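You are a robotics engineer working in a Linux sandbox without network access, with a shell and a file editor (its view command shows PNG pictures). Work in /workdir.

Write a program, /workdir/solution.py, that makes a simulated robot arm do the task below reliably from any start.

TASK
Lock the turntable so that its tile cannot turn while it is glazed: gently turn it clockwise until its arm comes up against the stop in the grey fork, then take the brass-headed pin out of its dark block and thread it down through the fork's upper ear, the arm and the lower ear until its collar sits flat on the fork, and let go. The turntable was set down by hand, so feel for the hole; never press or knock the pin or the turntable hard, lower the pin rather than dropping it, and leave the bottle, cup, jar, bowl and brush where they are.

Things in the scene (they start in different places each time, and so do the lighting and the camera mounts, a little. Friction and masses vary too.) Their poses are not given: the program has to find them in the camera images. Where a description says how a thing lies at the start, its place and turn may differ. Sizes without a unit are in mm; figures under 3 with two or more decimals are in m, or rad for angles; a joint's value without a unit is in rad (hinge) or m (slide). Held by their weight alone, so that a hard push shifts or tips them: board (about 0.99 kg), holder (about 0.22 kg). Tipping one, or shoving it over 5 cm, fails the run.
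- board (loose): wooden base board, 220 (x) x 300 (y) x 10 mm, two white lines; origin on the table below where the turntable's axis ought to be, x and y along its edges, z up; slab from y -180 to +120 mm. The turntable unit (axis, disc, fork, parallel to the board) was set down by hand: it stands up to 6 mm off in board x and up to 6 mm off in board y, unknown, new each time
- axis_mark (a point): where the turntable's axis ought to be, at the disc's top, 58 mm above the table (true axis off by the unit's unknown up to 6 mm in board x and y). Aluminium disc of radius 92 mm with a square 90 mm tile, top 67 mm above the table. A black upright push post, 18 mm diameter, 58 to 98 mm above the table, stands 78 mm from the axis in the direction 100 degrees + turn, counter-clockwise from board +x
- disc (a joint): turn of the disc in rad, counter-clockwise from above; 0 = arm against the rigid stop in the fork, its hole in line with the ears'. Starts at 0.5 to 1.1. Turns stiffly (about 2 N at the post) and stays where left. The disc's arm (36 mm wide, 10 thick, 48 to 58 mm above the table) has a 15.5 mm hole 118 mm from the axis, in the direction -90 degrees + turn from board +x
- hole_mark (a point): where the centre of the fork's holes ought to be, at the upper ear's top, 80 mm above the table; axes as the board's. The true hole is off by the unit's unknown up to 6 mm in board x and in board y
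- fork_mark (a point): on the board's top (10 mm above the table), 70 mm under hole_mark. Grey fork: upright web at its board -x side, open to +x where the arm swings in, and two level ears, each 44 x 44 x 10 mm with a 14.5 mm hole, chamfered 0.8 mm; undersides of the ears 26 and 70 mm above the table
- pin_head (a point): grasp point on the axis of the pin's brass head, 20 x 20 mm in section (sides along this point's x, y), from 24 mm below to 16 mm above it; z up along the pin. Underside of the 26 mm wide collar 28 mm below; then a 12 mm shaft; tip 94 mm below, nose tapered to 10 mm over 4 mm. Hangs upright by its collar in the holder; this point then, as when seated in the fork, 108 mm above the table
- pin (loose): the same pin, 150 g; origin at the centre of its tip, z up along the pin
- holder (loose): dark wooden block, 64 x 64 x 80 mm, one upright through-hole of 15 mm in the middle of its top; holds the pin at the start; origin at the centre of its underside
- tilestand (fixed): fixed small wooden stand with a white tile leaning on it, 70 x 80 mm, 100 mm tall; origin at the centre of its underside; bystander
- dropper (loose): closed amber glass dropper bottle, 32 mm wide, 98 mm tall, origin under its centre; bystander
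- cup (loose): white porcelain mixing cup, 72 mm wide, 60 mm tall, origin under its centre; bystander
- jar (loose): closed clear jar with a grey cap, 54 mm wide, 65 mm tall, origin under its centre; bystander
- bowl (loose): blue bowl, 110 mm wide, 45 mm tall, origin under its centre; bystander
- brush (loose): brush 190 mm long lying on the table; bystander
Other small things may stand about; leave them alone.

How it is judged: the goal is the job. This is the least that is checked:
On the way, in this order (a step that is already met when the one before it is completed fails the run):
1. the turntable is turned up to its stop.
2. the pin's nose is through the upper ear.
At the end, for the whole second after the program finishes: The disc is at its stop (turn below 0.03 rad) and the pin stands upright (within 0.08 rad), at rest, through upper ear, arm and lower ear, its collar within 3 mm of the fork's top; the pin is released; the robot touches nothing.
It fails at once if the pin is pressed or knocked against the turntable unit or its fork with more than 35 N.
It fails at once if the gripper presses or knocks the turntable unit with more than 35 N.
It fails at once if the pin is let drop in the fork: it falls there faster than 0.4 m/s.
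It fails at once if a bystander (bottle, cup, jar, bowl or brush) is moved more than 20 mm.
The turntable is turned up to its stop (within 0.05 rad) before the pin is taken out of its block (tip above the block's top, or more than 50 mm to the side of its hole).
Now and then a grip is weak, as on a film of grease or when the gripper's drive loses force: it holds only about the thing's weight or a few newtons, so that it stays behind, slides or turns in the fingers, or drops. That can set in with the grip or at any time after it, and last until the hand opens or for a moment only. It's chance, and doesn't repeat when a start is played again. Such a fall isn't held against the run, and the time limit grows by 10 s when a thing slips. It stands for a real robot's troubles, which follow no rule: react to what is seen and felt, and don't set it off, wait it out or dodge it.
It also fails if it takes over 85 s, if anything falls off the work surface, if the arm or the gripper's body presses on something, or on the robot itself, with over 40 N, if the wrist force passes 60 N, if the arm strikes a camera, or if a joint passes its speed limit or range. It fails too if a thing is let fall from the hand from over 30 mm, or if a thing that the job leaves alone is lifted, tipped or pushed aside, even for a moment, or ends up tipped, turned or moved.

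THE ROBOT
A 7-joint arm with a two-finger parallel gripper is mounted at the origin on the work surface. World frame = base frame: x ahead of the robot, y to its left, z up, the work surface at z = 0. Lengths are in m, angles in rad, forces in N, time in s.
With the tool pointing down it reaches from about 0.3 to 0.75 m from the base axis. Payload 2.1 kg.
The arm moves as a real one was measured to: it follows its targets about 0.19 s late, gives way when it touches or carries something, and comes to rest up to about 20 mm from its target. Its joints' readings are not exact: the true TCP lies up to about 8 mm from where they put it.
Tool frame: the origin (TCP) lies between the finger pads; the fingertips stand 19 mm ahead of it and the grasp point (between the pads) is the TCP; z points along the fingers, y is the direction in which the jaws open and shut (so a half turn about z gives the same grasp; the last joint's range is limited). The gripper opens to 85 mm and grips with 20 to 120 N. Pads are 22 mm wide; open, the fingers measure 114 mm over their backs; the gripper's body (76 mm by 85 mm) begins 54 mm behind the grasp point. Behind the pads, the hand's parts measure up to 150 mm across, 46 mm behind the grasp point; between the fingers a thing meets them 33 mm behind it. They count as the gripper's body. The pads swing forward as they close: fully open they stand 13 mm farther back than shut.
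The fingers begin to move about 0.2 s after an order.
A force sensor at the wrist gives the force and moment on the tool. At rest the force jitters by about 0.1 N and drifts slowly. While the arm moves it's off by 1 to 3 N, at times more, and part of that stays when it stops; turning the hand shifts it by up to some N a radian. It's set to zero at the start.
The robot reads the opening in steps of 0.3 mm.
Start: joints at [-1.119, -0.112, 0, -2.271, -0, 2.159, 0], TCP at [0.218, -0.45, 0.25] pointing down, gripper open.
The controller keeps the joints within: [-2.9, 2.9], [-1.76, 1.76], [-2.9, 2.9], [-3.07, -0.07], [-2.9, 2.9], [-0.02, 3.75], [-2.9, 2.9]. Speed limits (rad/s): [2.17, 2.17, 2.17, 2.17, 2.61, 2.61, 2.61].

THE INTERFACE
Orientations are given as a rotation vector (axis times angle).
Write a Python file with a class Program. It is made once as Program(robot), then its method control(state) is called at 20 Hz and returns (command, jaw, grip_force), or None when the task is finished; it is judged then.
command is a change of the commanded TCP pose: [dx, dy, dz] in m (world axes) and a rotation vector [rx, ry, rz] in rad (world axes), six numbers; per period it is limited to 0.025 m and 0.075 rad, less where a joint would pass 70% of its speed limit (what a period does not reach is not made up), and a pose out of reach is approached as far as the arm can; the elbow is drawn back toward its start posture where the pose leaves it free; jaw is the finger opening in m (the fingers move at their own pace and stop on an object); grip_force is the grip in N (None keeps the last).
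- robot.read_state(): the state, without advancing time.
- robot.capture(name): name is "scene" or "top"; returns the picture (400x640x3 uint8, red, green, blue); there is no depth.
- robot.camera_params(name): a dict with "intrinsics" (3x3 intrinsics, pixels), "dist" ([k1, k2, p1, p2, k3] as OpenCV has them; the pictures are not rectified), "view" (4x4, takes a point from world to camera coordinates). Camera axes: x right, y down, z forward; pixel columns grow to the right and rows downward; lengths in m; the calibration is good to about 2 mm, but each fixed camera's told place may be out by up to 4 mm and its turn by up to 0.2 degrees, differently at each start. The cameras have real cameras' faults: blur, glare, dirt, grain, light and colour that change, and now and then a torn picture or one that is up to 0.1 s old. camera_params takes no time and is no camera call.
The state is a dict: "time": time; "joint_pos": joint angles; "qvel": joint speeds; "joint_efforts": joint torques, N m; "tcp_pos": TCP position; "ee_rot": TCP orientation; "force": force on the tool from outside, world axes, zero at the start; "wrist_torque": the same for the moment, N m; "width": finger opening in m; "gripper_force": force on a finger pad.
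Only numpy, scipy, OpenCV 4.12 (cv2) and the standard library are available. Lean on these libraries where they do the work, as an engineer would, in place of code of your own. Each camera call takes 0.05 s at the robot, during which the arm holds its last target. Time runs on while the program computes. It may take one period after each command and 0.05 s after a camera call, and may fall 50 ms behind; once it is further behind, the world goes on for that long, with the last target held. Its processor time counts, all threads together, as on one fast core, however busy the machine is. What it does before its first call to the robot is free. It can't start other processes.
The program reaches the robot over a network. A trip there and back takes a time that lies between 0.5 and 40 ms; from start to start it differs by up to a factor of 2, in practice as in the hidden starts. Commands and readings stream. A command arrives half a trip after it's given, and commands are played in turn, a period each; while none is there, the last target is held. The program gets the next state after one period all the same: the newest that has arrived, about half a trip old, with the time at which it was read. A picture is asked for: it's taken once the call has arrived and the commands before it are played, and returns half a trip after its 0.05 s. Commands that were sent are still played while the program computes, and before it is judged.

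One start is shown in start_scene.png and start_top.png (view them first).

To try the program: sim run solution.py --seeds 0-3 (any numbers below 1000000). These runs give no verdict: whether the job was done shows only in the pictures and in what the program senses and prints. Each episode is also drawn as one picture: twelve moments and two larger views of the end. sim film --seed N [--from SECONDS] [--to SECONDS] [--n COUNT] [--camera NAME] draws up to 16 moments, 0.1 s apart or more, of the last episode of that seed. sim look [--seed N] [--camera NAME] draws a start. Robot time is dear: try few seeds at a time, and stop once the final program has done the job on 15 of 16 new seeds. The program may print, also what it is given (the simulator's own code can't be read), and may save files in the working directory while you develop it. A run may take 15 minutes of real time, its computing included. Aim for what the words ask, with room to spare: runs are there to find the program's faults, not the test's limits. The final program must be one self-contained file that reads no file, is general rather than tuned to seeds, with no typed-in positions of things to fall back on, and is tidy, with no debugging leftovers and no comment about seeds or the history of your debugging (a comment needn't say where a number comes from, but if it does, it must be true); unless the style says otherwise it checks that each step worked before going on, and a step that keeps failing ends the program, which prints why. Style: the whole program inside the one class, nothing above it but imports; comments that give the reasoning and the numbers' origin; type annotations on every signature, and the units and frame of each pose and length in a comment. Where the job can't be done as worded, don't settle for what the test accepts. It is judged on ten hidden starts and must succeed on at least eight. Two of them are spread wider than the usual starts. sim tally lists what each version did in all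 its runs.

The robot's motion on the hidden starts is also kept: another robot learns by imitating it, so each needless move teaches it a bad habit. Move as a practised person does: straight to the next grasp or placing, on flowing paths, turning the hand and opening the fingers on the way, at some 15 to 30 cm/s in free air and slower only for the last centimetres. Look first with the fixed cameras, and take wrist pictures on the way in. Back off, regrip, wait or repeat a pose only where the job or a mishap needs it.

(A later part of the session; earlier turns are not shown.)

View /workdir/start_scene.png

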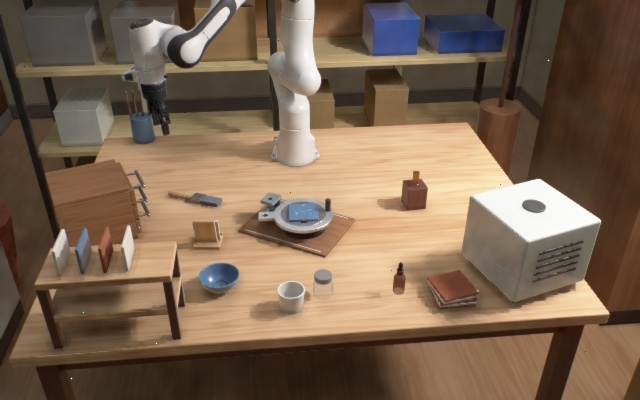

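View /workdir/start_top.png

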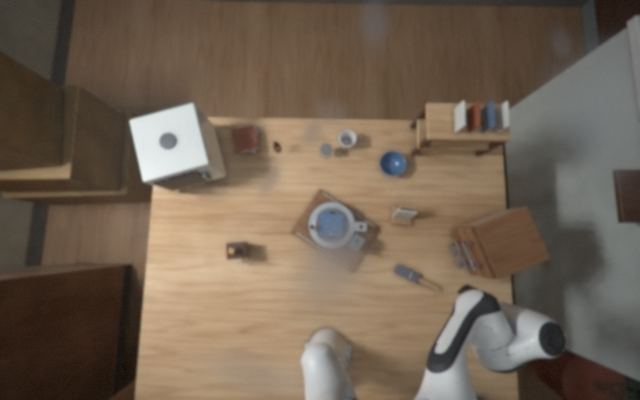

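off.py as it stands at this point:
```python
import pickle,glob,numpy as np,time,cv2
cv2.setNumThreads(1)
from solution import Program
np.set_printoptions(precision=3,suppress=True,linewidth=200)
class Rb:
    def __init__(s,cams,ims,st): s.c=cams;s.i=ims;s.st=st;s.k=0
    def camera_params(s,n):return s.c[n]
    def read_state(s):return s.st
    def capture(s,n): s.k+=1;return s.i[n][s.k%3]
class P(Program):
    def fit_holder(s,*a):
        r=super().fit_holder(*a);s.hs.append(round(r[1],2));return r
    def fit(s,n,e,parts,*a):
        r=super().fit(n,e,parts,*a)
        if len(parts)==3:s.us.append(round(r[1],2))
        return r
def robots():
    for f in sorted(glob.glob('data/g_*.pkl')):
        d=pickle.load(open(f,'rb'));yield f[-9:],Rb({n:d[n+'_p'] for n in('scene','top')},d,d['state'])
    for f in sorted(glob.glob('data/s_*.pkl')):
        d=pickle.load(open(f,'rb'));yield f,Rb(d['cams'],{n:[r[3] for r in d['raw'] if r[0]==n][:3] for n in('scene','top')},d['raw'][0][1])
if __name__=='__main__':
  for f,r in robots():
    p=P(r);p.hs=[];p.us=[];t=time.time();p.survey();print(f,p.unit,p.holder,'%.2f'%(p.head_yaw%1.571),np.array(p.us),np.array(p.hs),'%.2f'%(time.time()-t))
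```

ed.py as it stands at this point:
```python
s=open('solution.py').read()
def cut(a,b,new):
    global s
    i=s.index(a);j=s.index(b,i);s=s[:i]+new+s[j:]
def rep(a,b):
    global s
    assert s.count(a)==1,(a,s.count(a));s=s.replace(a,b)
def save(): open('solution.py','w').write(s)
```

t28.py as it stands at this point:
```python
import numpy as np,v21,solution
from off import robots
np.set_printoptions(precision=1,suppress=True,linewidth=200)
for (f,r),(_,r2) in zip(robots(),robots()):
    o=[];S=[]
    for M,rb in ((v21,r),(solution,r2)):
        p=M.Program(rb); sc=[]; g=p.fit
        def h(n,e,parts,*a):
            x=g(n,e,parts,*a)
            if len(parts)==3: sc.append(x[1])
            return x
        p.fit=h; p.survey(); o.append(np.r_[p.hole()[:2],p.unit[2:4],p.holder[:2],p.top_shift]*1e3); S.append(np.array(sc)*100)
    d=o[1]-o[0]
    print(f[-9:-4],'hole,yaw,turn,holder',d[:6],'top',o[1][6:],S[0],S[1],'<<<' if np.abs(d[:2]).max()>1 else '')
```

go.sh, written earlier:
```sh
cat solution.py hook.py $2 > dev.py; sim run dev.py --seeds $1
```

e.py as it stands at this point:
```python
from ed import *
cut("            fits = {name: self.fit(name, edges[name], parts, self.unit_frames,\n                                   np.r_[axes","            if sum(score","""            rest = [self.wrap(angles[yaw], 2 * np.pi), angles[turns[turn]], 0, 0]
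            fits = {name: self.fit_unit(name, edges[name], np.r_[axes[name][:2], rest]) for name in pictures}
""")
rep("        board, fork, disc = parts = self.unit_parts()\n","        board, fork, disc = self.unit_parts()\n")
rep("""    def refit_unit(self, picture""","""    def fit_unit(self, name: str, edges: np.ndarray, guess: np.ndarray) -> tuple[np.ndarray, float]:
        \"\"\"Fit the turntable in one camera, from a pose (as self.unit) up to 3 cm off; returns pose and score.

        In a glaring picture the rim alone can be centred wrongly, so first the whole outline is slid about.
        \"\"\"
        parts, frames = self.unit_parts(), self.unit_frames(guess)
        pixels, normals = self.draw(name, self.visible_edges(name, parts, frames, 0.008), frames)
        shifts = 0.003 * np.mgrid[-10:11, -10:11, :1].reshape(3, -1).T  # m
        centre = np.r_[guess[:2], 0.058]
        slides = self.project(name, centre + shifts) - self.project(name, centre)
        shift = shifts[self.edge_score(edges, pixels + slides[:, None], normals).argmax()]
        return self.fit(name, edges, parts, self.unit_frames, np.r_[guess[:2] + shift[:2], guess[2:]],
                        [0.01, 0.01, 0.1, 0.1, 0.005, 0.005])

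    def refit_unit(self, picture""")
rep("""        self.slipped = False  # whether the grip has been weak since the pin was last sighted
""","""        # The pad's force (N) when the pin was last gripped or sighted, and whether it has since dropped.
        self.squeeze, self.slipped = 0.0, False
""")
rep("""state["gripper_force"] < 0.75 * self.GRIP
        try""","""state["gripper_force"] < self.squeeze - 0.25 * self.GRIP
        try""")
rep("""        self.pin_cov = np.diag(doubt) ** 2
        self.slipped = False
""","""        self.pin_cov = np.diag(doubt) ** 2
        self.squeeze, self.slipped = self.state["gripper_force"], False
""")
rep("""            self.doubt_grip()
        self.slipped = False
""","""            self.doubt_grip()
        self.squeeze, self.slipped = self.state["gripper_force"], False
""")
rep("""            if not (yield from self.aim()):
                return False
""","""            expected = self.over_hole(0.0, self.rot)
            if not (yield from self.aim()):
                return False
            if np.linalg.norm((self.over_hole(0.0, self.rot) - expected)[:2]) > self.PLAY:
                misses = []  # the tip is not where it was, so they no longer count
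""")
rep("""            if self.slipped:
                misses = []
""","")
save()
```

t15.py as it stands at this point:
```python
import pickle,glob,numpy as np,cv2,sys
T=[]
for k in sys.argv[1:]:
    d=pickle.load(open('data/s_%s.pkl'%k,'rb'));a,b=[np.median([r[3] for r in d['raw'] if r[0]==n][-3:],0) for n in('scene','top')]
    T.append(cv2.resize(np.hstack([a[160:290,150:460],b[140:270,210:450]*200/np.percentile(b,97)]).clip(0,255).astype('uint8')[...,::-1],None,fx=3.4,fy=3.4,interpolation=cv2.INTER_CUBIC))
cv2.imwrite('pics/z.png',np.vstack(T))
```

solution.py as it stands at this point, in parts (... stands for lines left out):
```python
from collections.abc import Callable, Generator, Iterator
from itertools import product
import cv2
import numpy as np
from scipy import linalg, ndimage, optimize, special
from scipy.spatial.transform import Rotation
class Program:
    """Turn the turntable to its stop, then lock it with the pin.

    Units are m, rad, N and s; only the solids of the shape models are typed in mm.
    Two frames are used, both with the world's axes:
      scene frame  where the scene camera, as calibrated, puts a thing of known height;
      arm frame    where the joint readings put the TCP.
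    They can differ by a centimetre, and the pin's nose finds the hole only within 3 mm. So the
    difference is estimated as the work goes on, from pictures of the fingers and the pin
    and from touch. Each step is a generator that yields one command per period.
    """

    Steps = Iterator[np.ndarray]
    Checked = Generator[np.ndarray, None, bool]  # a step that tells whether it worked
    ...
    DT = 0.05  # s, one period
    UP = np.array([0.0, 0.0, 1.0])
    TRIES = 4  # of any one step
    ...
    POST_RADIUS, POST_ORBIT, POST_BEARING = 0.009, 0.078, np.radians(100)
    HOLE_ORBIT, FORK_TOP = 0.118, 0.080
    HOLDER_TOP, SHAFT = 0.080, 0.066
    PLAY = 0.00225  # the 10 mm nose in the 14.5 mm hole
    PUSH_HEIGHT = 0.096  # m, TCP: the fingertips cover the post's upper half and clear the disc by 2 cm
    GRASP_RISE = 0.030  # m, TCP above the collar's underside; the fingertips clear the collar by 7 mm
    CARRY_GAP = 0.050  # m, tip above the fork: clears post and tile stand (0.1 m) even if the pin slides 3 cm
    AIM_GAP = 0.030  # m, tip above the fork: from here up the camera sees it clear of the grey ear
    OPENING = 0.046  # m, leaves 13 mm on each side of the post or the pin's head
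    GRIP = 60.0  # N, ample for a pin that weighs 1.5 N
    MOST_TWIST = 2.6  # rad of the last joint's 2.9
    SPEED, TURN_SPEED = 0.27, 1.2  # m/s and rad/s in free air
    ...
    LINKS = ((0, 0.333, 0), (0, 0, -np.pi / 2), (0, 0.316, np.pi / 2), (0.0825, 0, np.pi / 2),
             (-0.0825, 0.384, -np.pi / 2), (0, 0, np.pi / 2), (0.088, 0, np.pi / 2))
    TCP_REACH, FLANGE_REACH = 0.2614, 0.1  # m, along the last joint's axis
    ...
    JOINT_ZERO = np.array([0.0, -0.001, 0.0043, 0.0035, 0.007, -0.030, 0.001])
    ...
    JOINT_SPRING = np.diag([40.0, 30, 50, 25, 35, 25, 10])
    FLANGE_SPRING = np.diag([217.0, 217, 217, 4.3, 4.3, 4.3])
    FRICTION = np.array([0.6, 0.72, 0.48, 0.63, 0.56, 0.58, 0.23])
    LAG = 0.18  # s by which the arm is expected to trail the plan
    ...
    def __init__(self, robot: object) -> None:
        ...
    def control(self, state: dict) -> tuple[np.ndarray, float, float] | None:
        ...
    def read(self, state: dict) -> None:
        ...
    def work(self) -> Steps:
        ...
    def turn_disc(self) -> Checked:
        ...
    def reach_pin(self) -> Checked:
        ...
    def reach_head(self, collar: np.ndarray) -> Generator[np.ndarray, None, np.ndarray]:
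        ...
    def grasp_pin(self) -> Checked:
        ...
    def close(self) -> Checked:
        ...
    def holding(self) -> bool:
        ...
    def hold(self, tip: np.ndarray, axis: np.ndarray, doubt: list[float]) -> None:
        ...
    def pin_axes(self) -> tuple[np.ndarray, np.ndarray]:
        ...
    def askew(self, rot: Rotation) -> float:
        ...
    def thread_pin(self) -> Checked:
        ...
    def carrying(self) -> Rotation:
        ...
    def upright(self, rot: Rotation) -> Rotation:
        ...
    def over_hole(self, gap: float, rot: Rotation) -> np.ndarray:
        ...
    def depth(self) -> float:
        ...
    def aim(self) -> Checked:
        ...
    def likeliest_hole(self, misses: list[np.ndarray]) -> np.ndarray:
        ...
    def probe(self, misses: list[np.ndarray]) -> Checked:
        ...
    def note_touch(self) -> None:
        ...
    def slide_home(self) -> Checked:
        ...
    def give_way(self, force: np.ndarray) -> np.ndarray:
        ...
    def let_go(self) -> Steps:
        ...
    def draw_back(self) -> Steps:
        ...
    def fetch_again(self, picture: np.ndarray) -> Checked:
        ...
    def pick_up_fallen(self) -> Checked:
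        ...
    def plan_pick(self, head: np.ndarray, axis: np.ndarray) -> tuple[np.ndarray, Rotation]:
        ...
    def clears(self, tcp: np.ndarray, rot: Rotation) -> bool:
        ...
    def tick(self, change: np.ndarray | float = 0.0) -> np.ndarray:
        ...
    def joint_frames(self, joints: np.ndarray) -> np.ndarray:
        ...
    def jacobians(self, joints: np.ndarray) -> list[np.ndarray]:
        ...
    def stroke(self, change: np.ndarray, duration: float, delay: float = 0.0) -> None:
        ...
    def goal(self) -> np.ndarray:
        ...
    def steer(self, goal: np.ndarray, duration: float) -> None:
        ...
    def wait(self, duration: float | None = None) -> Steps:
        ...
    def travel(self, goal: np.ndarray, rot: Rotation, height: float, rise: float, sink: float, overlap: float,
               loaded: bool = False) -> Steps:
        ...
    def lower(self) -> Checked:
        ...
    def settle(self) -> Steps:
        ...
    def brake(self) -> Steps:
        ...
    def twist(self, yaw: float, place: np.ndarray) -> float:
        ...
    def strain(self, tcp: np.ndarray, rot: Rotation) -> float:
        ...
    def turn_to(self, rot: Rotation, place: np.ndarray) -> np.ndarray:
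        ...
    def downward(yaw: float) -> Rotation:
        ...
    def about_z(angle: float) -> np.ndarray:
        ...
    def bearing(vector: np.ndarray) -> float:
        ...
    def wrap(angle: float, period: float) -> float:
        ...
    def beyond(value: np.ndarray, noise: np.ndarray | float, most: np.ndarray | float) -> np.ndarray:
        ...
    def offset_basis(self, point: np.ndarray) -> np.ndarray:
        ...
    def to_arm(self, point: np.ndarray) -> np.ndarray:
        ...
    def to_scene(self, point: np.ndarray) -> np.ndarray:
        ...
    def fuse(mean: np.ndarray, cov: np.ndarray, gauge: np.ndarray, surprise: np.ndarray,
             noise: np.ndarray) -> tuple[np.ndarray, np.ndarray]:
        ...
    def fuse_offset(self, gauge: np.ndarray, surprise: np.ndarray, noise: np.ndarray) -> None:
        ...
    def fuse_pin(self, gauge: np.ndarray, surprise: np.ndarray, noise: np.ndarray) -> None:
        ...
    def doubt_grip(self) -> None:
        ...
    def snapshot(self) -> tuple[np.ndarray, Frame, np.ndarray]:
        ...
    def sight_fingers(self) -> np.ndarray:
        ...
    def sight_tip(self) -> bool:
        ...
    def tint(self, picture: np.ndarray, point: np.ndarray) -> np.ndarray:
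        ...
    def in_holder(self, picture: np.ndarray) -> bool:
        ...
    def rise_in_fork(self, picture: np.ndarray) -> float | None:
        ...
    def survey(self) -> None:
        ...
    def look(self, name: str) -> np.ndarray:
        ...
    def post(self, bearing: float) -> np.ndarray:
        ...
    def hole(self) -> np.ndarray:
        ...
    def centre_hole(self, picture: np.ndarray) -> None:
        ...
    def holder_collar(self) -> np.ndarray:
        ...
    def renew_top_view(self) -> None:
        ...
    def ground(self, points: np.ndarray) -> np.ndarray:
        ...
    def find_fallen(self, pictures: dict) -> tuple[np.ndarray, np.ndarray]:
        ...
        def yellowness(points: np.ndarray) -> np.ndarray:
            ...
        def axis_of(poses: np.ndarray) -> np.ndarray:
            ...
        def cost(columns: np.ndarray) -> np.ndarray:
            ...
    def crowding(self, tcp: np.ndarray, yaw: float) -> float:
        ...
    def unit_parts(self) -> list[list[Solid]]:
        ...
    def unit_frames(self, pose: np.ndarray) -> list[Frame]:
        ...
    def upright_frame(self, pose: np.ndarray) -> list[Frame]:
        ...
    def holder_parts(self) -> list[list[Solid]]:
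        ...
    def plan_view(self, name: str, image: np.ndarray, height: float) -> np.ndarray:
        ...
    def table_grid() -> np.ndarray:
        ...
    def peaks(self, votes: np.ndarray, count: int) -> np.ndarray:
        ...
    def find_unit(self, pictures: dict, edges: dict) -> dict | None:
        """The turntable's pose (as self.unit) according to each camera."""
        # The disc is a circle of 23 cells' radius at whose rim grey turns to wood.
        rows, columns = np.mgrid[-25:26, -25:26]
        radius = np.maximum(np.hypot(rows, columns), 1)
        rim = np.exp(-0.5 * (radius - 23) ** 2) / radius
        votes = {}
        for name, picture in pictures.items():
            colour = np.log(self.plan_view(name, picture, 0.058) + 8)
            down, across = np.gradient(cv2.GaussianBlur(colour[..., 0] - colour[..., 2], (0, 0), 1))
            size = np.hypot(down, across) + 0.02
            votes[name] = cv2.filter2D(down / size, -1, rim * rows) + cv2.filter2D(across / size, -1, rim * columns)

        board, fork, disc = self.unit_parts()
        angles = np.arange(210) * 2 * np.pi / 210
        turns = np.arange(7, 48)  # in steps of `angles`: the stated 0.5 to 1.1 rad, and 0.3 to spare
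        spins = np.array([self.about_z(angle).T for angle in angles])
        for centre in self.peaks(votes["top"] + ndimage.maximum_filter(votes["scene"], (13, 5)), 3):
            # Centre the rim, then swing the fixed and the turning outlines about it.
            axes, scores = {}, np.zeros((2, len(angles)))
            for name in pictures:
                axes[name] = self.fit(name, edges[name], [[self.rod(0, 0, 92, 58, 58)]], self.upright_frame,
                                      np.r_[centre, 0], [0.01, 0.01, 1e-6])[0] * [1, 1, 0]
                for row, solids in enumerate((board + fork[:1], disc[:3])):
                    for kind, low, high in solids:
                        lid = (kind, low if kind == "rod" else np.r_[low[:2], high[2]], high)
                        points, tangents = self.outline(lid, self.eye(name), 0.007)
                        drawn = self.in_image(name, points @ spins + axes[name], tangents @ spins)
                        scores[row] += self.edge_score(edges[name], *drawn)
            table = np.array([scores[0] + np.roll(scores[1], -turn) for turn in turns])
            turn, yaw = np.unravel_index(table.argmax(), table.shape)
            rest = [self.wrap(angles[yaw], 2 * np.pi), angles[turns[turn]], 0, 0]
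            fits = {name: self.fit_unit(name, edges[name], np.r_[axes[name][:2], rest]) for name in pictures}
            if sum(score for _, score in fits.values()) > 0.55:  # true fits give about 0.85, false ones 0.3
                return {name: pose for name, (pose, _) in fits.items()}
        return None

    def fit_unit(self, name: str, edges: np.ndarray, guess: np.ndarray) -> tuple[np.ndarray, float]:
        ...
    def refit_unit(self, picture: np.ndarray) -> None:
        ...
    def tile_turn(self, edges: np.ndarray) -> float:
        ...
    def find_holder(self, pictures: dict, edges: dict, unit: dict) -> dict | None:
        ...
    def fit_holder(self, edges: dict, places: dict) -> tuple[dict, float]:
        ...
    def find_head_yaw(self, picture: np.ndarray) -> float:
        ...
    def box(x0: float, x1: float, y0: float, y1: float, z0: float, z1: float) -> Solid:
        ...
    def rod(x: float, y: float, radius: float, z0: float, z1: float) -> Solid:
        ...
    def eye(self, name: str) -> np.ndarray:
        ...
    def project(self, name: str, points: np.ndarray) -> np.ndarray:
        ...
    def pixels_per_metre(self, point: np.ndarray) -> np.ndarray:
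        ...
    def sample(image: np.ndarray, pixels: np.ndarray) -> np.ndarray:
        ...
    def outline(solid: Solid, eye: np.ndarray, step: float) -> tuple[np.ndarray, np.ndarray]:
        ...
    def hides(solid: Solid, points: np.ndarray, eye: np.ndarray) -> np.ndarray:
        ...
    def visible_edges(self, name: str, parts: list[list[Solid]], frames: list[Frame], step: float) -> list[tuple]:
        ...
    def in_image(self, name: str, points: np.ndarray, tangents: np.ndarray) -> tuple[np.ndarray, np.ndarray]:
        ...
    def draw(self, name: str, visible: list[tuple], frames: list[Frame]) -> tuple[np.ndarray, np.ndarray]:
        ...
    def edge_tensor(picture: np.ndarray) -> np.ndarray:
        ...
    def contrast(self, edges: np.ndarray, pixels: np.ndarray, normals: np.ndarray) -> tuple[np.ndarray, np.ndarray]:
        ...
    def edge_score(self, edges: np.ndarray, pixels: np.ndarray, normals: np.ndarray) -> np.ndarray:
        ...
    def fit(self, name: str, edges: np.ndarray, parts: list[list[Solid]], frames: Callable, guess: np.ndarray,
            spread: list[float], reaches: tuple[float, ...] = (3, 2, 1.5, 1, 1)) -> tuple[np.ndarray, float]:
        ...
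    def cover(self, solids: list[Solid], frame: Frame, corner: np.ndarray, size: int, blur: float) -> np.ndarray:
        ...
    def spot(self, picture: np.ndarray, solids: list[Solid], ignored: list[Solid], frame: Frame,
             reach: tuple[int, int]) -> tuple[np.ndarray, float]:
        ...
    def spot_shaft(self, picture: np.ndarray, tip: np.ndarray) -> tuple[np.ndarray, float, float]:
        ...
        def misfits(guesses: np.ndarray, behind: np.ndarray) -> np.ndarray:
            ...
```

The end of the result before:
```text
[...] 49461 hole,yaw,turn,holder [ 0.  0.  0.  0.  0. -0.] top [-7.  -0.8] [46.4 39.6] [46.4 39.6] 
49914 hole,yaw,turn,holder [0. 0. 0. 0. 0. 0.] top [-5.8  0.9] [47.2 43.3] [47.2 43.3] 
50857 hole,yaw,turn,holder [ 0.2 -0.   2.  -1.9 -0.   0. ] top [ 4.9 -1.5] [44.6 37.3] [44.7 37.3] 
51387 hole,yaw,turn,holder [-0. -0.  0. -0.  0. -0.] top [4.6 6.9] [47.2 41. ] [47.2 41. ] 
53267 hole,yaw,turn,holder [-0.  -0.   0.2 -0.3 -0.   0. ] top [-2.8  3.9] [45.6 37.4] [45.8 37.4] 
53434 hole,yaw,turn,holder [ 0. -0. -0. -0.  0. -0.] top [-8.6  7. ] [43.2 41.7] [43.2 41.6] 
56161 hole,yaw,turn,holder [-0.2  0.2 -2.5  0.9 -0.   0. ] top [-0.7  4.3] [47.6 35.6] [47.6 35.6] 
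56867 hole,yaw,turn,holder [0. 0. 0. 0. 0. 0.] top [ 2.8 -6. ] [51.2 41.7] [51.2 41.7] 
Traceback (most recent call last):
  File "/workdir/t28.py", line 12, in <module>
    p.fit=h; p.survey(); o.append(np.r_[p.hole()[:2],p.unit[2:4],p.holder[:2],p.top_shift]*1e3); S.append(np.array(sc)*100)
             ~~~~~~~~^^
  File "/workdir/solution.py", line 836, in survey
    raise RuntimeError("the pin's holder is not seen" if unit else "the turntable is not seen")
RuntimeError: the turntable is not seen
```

```bash
cd /workdir && cat > t29.py <<'EOF'
import numpy as np,solution,cv2
from off import robots
from scipy import ndimage
np.set_printoptions(precision=3,suppress=True,linewidth=200)
for f,r in robots():
    p=solution.Program(r)
    pictures={n:p.look(n) for n in p.cameras}
    rows, columns = np.mgrid[-25:26, -25:26]
    radius = np.maximum(np.hypot(rows, columns), 1)
    rim = np.exp(-0.5 * (radius - 23) ** 2) / radius
    o=[]
    for name, picture in pictures.items():
        colour = np.log(p.plan_view(name, picture, 0.058) + 8)
        down, across = np.gradient(cv2.GaussianBlur(colour[..., 0] - colour[..., 2], (0, 0), 1))
        size = np.hypot(down, across) + 0.02
        v = cv2.filter2D(down / size, -1, rim * rows) + cv2.filter2D(across / size, -1, rim * columns)
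        pk=p.peaks(v,2); o+= [name,pk[0],np.round(np.sort(v[(v==ndimage.maximum_filter(v,11))])[::-1][:2])]
        if '57946' in f: print(p.peaks(v,5))
    print(f[-9:-4],*o)
EOF
python3 t29.py
```

```text
47503 scene [0.54  0.124] [193. 187.] top [0.548 0.12 ] [196. 187.]
21753 scene [0.644 0.096] [206. 189.] top [0.628 0.104] [236. 173.]
36252 scene [0.596 0.02 ] [241. 208.] top [0.588 0.012] [249. 201.]
34667 scene [0.608 0.104] [235. 188.] top [0.592 0.104] [223. 190.]
76553 scene [ 0.56 -0.04] [219. 143.] top [ 0.556 -0.04 ] [238. 183.]
50161 scene [ 0.5   -0.036] [238. 197.] top [ 0.5  -0.04] [235. 203.]
14715 scene [ 0.56  -0.088] [227. 183.] top [ 0.548 -0.092] [240. 163.]
13217 scene [0.56  0.188] [234. 183.] top [0.56  0.184] [218. 199.]
32357 scene [0.54  0.092] [195. 171.] top [0.512 0.096] [245. 123.]
42296 scene [ 0.656 -0.008] [227. 190.] top [ 0.656 -0.02 ] [228. 189.]
05442 scene [ 0.508 -0.048] [221. 194.] top [ 0.488 -0.06 ] [240. 117.]
60647 scene [0.6   0.004] [238. 133.] top [0.588 0.008] [201. 194.]
63047 scene [0.564 0.052] [195. 191.] top [0.536 0.104] [231. 165.]
16744 scene [0.632 0.1  ] [224. 206.] top [0.62 0.1 ] [210. 185.]
12279 scene [ 0.616 -0.12 ] [220. 199.] top [ 0.62  -0.116] [220. 201.]
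12544 scene [ 0.508 -0.048] [221. 193.] top [ 0.488 -0.06 ] [240. 117.]
20141 scene [0.46  0.148] [210. 191.] top [0.46  0.104] [211. 207.]
21148 scene [0.596 0.02 ] [241. 208.] top [0.588 0.012] [248. 198.]
24729 scene [0.416 0.156] [212. 175.] top [0.404 0.156] [246. 182.]
26380 scene [0.64  0.128] [234. 201.] top [0.636 0.12 ] [239. 192.]
28341 scene [ 0.56  -0.016] [233. 135.] top [ 0.56  -0.016] [239. 181.]
28514 scene [0.564 0.052] [195. 191.] top [0.536 0.104] [230. 165.]
33076 scene [0.54  0.124] [193. 187.] top [0.548 0.12 ] [196. 187.]
34435 scene [0.528 0.092] [171. 169.] top [0.556 0.14 ] [225. 185.]
35843 scene [ 0.516 -0.032] [236. 190.] top [ 0.504 -0.044] [236. 112.]
37614 scene [0.476 0.064] [188. 165.] top [0.452 0.064] [245. 195.]
39228 scene [0.464 0.116] [239. 196.] top [0.46  0.112] [234. 167.]
40665 scene [ 0.456 -0.008] [194. 192.] top [ 0.44 -0.02] [229. 177.]
45706 scene [0.608 0.104] [234. 188.] top [0.592 0.104] [222. 191.]
48664 scene [0.452 0.084] [211. 180.] top [0.432 0.092] [248. 174.]
49191 scene [ 0.648 -0.008] [230. 132.] top [ 0.644 -0.012] [243. 178.]
49418 scene [0.628 0.   ] [216. 183.] top [0.612 0.008] [226. 192.]
49461 scene [0.64  0.112] [218. 191.] top [0.632 0.108] [240. 192.]
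49914 scene [ 0.44  -0.108] [214. 183.] top [ 0.428 -0.112] [229. 168.]
50857 scene [ 0.656 -0.008] [227. 189.] top [ 0.656 -0.02 ] [230. 188.]
51387 scene [0.644 0.056] [227. 182.] top [0.644 0.06 ] [211. 112.]
53267 scene [ 0.516 -0.048] [227. 196.] top [ 0.508 -0.052] [238. 188.]
53434 scene [0.644 0.096] [206. 190.] top [0.628 0.104] [236. 173.]
56161 scene [0.6   0.004] [238. 132.] top [0.588 0.008] [201. 194.]
56867 scene [0.584 0.024] [243. 187.] top [0.584 0.012] [234. 178.]
[[ 0.572  0.116]
 [ 0.66  -0.128]
 [ 0.552  0.18 ]
 [ 0.668 -0.42 ]
 [ 0.5    0.168]]
[[ 0.512  0.144]
 [ 0.54   0.104]
 [ 0.808 -0.252]
 [ 0.76   0.592]
 [ 0.76   0.   ]]
57946 scene [0.572 0.116] [151. 129.] top [0.512 0.144] [221. 199.]
68766 scene [0.536 0.076] [185. 163.] top [0.524 0.076] [249. 197.]
_9560 scene [0.54  0.092] [195. 171.] top [0.512 0.096] [244. 123.]
```

```bash
cd /workdir && cat > e.py <<'EOF'
from ed import *
cut("        for centre in self.peaks(votes[\"top\"]","    def fit_unit",'''        # The top camera's vote is the surer one, and the two can differ by 3 cm along x.
        best, best_score = None, 0.55  # summed over both cameras, true fits give about 0.85, false ones up to 0.4
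        for centre in self.peaks(votes["top"] + 0.3 * ndimage.maximum_filter(votes["scene"], (13, 5)), 4):
            # Centre the rim, then swing the fixed and the turning outlines about it.
            scores = np.zeros((2, len(angles)))
            for name in pictures:
                axis = self.fit(name, edges[name], [[self.rod(0, 0, 92, 58, 58)]], self.upright_frame,
                                np.r_[centre, 0], [0.01, 0.01, 1e-6])[0] * [1, 1, 0]
                for row, solids in enumerate((board + fork[:1], disc[:3])):
                    for kind, low, high in solids:
                        lid = (kind, low if kind == "rod" else np.r_[low[:2], high[2]], high)
                        points, tangents = self.outline(lid, self.eye(name), 0.007)
                        drawn = self.in_image(name, points @ spins + axis, tangents @ spins)
                        scores[row] += self.edge_score(edges[name], *drawn)
            table = np.array([scores[0] + np.roll(scores[1], -turn) for turn in turns])
            turn, yaw = np.unravel_index(table.argmax(), table.shape)
            guess = np.r_[centre, self.wrap(angles[yaw], 2 * np.pi), angles[turns[turn]], 0, 0]
            fits = {name: self.fit_unit(name, edges[name], guess) for name in pictures}
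            score = sum(part for _, part in fits.values())
            if score > best_score:
                best, best_score = {name: pose for name, (pose, _) in fits.items()}, score
            if score > 0.75:
                break
        return best

''')
rep("up to 3 cm off; returns","up to 4 cm off; returns")
rep("""        In a glaring picture the rim alone can be centred wrongly, so first the whole outline is slid about.
""","""        That is too far for the edges to be matched one by one, so first the whole outline is slid about.
""")
rep("np.mgrid[-10:11, -10:11, :1]","np.mgrid[-14:15, -8:9, :1]")
save()
EOF
python3 e.py; python3 t28.py
```

```text
47503 hole,yaw,turn,holder [-0.7 -0.   1.7 -1.1 -0.   0. ] top [18.4 -2.8] [43.4 35.3] [45.7 35.4] 
21753 hole,yaw,turn,holder [ 0.1 -0.  -0.1 -0.1  0.  -0. ] top [-8.8  7. ] [43.2 41.6] [43.2 41.7] 
36252 hole,yaw,turn,holder [ -0.7  -0.2  -1.5 -22.8  -0.   -0. ] top [ 0.8 -3. ] [46.9 43.5] [46.1 43.5] 
34667 hole,yaw,turn,holder [-0.1  0.  -0.  -0.4 -0.   0. ] top [-5.2  1.8] [44.9 42.6] [44.9 42.6] 
76553 hole,yaw,turn,holder [  1.4  -1.5  25.6 -20.2  -0.    0. ] top [4.9 1.2] [46.  39.6] [48.3 39.6] <<<
50161 hole,yaw,turn,holder [-0.1 -0.   0.   0.1  0.  -0. ] top [0.4 4.2] [49.5 45.4] [49.5 45.4] 
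14715 hole,yaw,turn,holder [-0.3  0.  -2.   3.7 -0.   0. ] top [-5.8  0.7] [50.  42.5] [49.9 42.3] 
13217 hole,yaw,turn,holder [-0.1 -0.   0.1  0.4 -0.   0. ] top [ 3.3 -4.8] [51.7 45. ] [51.6 45. ] 
32357 hole,yaw,turn,holder [  1.9   0.9  23.  -20.8  -0.    0.1] top [-13.8   1.5] [46.1 44.7] [48.5 44.9] <<<
42296 hole,yaw,turn,holder [ 0.1 -0.   1.6 -1.5  0.   0. ] top [ 5.1 -1.8] [44.7 37.8] [44.8 37.8] 
05442 hole,yaw,turn,holder [-0.1  0.   0.9 -0.1 -0.   0. ] top [-8.2 -4. ] [48.  39.7] [48.  39.8] 
60647 hole,yaw,turn,holder [-0.3  0.3 -4.   2.4 -0.   0. ] top [-0.9  4.3] [47.6 35.8] [47.5 35.8] 
63047 hole,yaw,turn,holder [-0.   0.   0.1 -0.  -0.1  0. ] top [-13.2   3.3] [45.3 39.5] [45.  40.4] 
16744 hole,yaw,turn,holder [-0.  0. -0.  0.  0.  0.] top [-1.8  1.5] [45.9 42.4] [45.9 42.5] 
12279 hole,yaw,turn,holder [-0.  -0.1  1.6 -1.5 -0.   0. ] top [10.1  3. ] [47.5 44.4] [47.6 44.4] 
12544 hole,yaw,turn,holder [-0.   0.   0.9 -1.   0.   0. ] top [-8.3 -4. ] [48.  39.7] [48.  39.8] 
20141 hole,yaw,turn,holder [-0.1  0.  -0.3  0.6  0.   0.1] top [-8.2 -1. ] [50.1 38.4] [50.1 38.3] 
21148 hole,yaw,turn,holder [ -0.8  -0.2  -1.5 -22.5  -0.   -0. ] top [ 0.9 -2.9] [46.8 43.7] [46.1 43.7] 
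24729 hole,yaw,turn,holder [-0.   0.  -0.1 -0.  -0.  -0. ] top [-0.6  0.6] [47.1 40.8] [47.2 40.8] 
26380 hole,yaw,turn,holder [-0.3  0.  -2.   1.9 -0.   0. ] top [ 0.5 -4.7] [43.8 43. ] [43.8 43.1] 
28341 hole,yaw,turn,holder [-0.4  0.1  2.   0.3 -0.  -0. ] top [8.5 4. ] [47.9 39.2] [48.  39.2] 
28514 hole,yaw,turn,holder [-0.1  0.   0.1  0.1 -0.  -0. ] top [-13.3   3.4] [45.2 38.9] [45.  40.6] 
33076 hole,yaw,turn,holder [-0.8 -0.   1.1  0.7 -0.   0. ] top [18.4 -2.8] [43.  35.4] [45.4 35.4] 
34435 hole,yaw,turn,holder [-0.1 -0.  -0.3  0.3 -0.  -0. ] top [5.5 2.7] [39.7 38.6] [39.7 38.6] 
35843 hole,yaw,turn,holder [ 0.2  0.   2.3 -2.  -0.  -0. ] top [-7.5 -1.9] [47.2 37.9] [47.3 37.9] 
37614 hole,yaw,turn,holder [-0.7 -0.  -1.4  2.9 -0.  -0. ] top [-8.5 -3.6] [43.7 45.6] [46.2 45.6] 
39228 hole,yaw,turn,holder [-0.6  0.1 -0.5  1.6 -0.  -0. ] top [-0.7 -1.7] [48.1 40.4] [47.8 40.3] 
40665 hole,yaw,turn,holder [ -0.4  -0.7   9.6 -29.7  -0.    0. ] top [-10.7  -2.7] [44.  37.5] [43.7 37.7] 
45706 hole,yaw,turn,holder [-0.1  0.  -0.1 -0.4  0.  -0. ] top [-5.1  1.8] [44.9 42.7] [44.9 42.7] 
48664 hole,yaw,turn,holder [-0.2 -0.  -0.4  0.5  0.  -0. ] top [-8.1  8.1] [48.1 42.7] [48.1 42.7] 
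49191 hole,yaw,turn,holder [-0.   0.   0.1  0.2  0.   0. ] top [-3.9  0. ] [47.3 42.1] [47.3 42.1] 
49418 hole,yaw,turn,holder [-0.1  0.1  0.4 -0.3  0.1 -0. ] top [-12.8   7.2] [45.1 44.5] [45.1 43.4] 
49461 hole,yaw,turn,holder [ 0.  -0.  -0.1  0.1  0.  -0. ] top [-7.  -0.8] [46.4 39.6] [46.4 39.6] 
49914 hole,yaw,turn,holder [ 0.  -0.   0.  -0.1 -0.  -0. ] top [-5.2  0.9] [47.2 43.3] [47.2 43.3] 
50857 hole,yaw,turn,holder [ 0.1 -0.   1.6 -1.7 -0.   0. ] top [ 4.9 -1.5] [44.6 37.3] [44.7 37.3] 
51387 hole,yaw,turn,holder [ 0. -0. -0.  0.  0. -0.] top [4.6 6.9] [47.2 41. ] [47.2 41. ] 
53267 hole,yaw,turn,holder [-0.  -0.  -0.2  0.1  0.  -0. ] top [-3.1  3.9] [45.6 37.4] [45.5 38.9] 
53434 hole,yaw,turn,holder [ 0.2 -0.  -0.1  0.1  0.  -0. ] top [-8.8  7. ] [43.2 41.7] [43.2 41.7] 
56161 hole,yaw,turn,holder [-0.3  0.3 -3.8  3.2  0.  -0. ] top [-0.8  4.3] [47.6 35.6] [47.5 35.6] 
56867 hole,yaw,turn,holder [-0.  -0.  -0.  -0.1  0.  -0. ] top [ 2.8 -6.1] [51.2 41.7] [51.2 41.6] 
57946 hole,yaw,turn,holder [ 21.6 -13.  -11.7 -52.6  16.8   0.7] top [-26.3  -2.6] [14.1 19.7 19.1 45.6] [47.9 45.6] <<<
68766 hole,yaw,turn,holder [ 0.2  0.   1.5 -1.3 -0.  -0. ] top [-10.5   2.6] [45.9 43.2] [45.9 43.2] 
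_9560 hole,yaw,turn,holder [  2.    0.9  23.1 -21.   -0.    0.1] top [-13.7   1.5] [46.1 44.1] [48.5 44.1] <<<
```

```bash
cd /workdir && sed -i 's/They can differ by a centimetre, and the pin/They can differ by up to 2 cm, and the pin/' solution.py && awk 'length>125{print NR}' solution.py; bash go.sh 110
```

```text
seed 110: ran (20.07 s, 0.23 s of it while the program computed)
  {'wrist_N': 6.3, 'joint_speed': 0.44}
    0.00 unit [539. 149. 288. 541.] holder [ 658. -242.   24.] -0.07 off [  0.    0.    0.  -22.2  -1.5]
    3.95   spot [-0.2 -1.2] 0.97
    3.95   off [  0.4  -0.1  -0.4 -21.4  -1.4] surprise [-0.2 -1.2]
       crowd 0.49
       crowd 0.49
    9.57   spot [ 1.  -1.6] 0.97
    9.57   off [  2.7  -0.7  -1.1 -19.7  -2.6] surprise [ 1.  -1.6]
    9.62   refit [-0.6  0.1 -1. ] turn -0.019
    9.62   off [  2.7  -0.7  -1.1 -19.8  -2.6] surprise [-0.1]
    10.98 hold [-0.5  0.  94.   0.9] w 19.2 gf 59
    12.58 GRIP DIP 31.303664445877075 0.0195
    14.05   shaft [0.6 0.8] lean 0.000 q 0.95
    14.05   pin [ 1.  -0.3 96.4 -9.1] moved [ 0.7  1.4 -2.4]
    17.25 home True [ 0.2 -0.1 -1.1] Fmax [3.3 0.9 5.8]
    18.55 rise 0.0 [-12.8 -44.5 -97.1] holder False
    The turntable is locked.
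    id 57946
1 run
```

```bash
cd /workdir && sim run solution.py --seeds 200-207 | grep -v "printed\|drawn" | sed "s#peaks (.*): ##"
```

```text
seed 200: ran (21.84 s, 0.08 s of it while the program computed)
  {'wrist_N': 7.14, 'joint_speed': 0.33}
    The turntable is locked.
seed 201: ran (18.72 s, 0.16 s of it while the program computed)
  {'wrist_N': 6.65, 'joint_speed': 0.38}
    The turntable is locked.
seed 202: ran (19.13 s, 0.32 s of it while the program computed)
  {'wrist_N': 5.78, 'joint_speed': 0.51}
    The turntable is locked.
seed 203: ran (30.57 s, 0.47 s of it while the program computed)
  {'wrist_N': 7.39, 'joint_speed': 0.35}
    The turntable is locked.
seed 204: ran (20.27 s, 0.17 s of it while the program computed)
  {'wrist_N': 7.25, 'joint_speed': 0.49}
    The turntable is locked.
seed 205: ran (19.96 s, 0.29 s of it while the program computed)
  {'wrist_N': 5.72, 'joint_speed': 0.46}
    The turntable is locked.
seed 206: ran (21.92 s, 0.16 s of it while the program computed)
  {'wrist_N': 6.79, 'joint_speed': 0.4}
    The turntable is locked.
seed 207: ran (20.12 s, 0.23 s of it while the program computed)
  {'wrist_N': 6.78, 'joint_speed': 0.44}
    The turntable is locked.
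8 run
```

```bash
cd /workdir && sim run solution.py --seeds 208-215 | grep -v "printed\|drawn" | sed "s#peaks (.*): ##"; python3 - <<'EOF'
import cv2,glob,numpy as np
t=[]
for s in range(200,216):
    im=cv2.imread(sorted(glob.glob(f'pics/film_*_{s}.png'))[-1])[675:,600:]
    c=cv2.resize(im[175:335,170:400],None,fx=2,fy=2,interpolation=cv2.INTER_CUBIC); cv2.putText(c,str(s),(5,22),0,.8,(0,255,255),2); t.append(c)
cv2.imwrite('pics/z.png',np.vstack([np.hstack(t[i:i+4]) for i in range(0,16,4)]))
EOF
sim tally | tail -12; cp pics/film_*_203.png pics/f203.png
```

View /workdir/pics/z.png

View /workdir/pics/f203.png

```text
seed 208: ran (20.46 s, 0.16 s of it while the program computed)
  {'wrist_N': 6.09, 'joint_speed': 0.5}
    The turntable is locked.
seed 209: ran (20.59 s, 0.2 s of it while the program computed)
  {'wrist_N': 6.34, 'joint_speed': 0.34}
    The turntable is locked.
seed 210: ran (18.69 s, 0.2 s of it while the program computed)
  {'wrist_N': 6.2, 'joint_speed': 0.41}
    The turntable is locked.
seed 211: ran (20.97 s, 0.14 s of it while the program computed)
  {'wrist_N': 6.74, 'joint_speed': 0.43}
    The turntable is locked.
seed 212: ran (20.78 s, 0.22 s of it while the program computed)
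  {'wrist_N': 5.77, 'joint_speed': 0.42}
    The turntable is locked.
seed 213: ran (20.41 s, 0.17 s of it while the program computed)
  {'wrist_N': 6.61, 'joint_speed': 0.36}
    The turntable is locked.
seed 214: ran (19.84 s, 0.3 s of it while the program computed)
  {'wrist_N': 6.18, 'joint_speed': 0.4}
    The turntable is locked.
seed 215: ran (19.62 s, 0.16 s of it while the program computed)
  {'wrist_N': 5.96, 'joint_speed': 0.39}
    The turntable is locked.
8 run
version 13, dev.py: 3 runs, on seeds 1-2,11; peak wrist force 61 N, highest fall 89 mm, largest shift of a thing to be left alone 1 mm
version 14, dev.py: 2 runs, on seeds 1,11; peak wrist force 7 N, highest fall 100 mm, largest shift of a thing to be left alone 0 mm
version 15, dev.py: 3 runs, on seeds 1,20-21; peak wrist force 7 N, highest fall 57 mm, largest shift of a thing to be left alone 1 mm
version 16, dev.py: 1 runs, on seeds 22; peak wrist force 7 N, highest fall 0 mm, largest shift of a thing to be left alone 1 mm
version 17, dev.py: 1 runs, on seeds 23; peak wrist force 8 N, highest fall 0 mm, largest shift of a thing to be left alone 1 mm
version 18, dev.py: 4 runs, on seeds 24-27; peak wrist force 8 N, highest fall 0 mm, largest shift of a thing to be left alone 1 mm
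version 19, dev.py: 4 runs, on seeds 25,28-30; peak wrist force 11 N, highest fall 0 mm, largest shift of a thing to be left alone 2 mm
version 20, dev.py: 6 runs, on seeds 30-35; peak wrist force 8 N, highest fall 0 mm, largest shift of a thing to be left alone 2 mm
version 21, solution.py: 16 runs, on seeds 100-115; peak wrist force 8 N, highest fall 0 mm, largest shift of a thing to be left alone 2 mm
version 22, dev.py: 1 runs, on seeds 110; peak wrist force 7 N, highest fall 0 mm, largest shift of a thing to be left alone 0 mm
version 23, dev.py: 1 runs, on seeds 110; peak wrist force 6 N, highest fall 0 mm, largest shift of a thing to be left alone 0 mm
version 24, solution.py as it stands: 16 runs, on seeds 200-215; peak wrist force 7 N, highest fall 0 mm, largest shift of a thing to be left alone 3 mm
```

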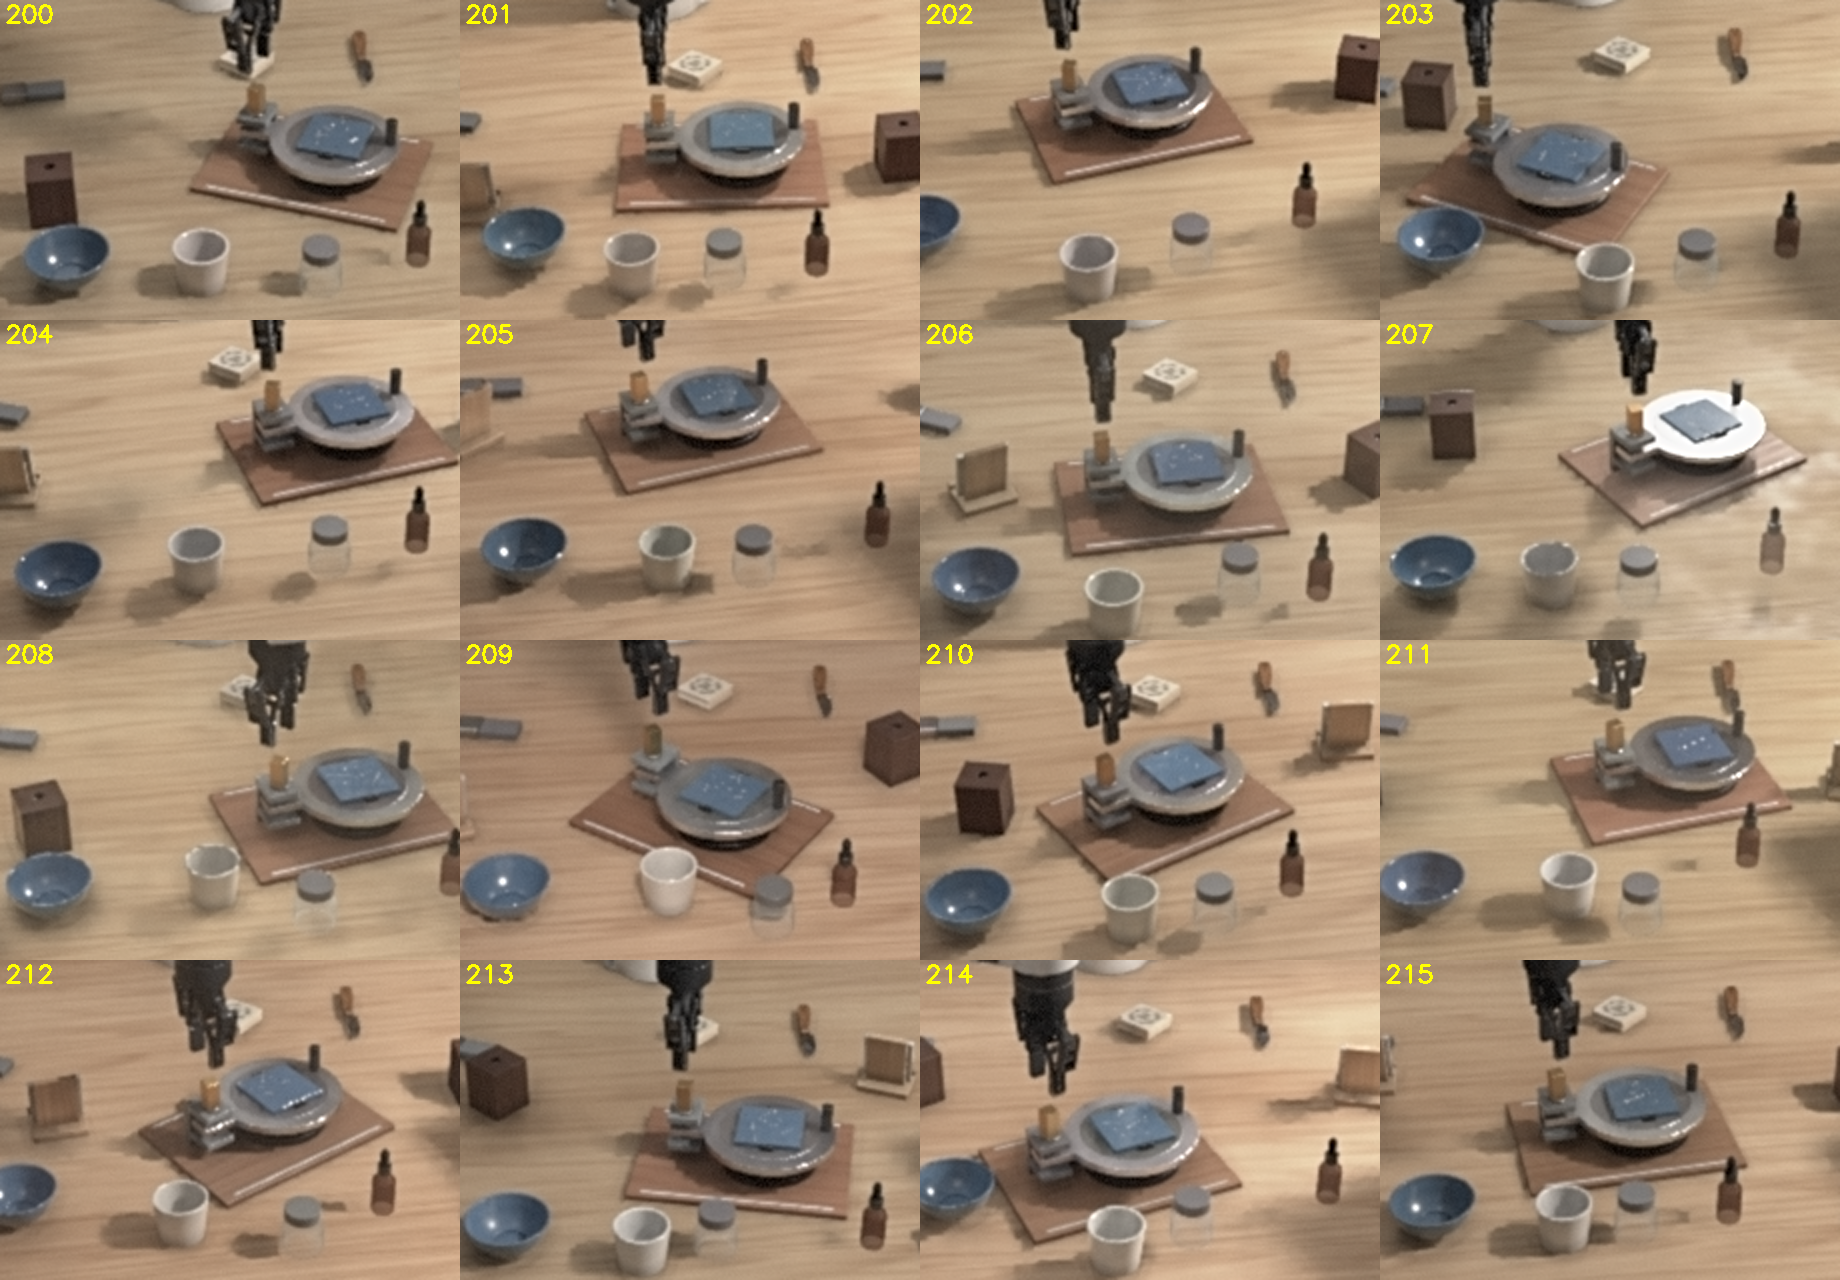

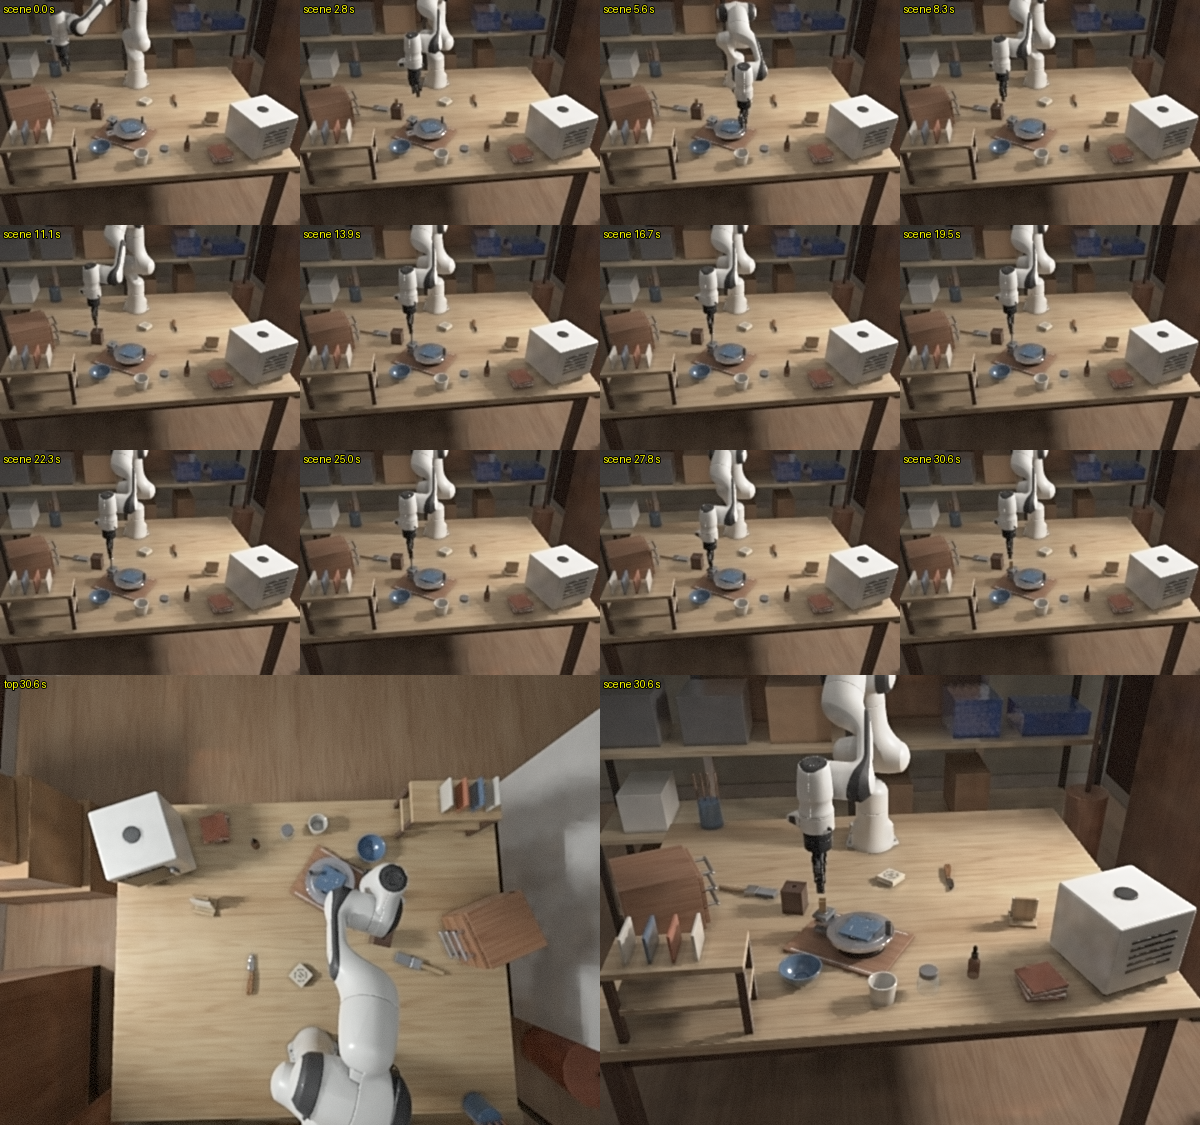

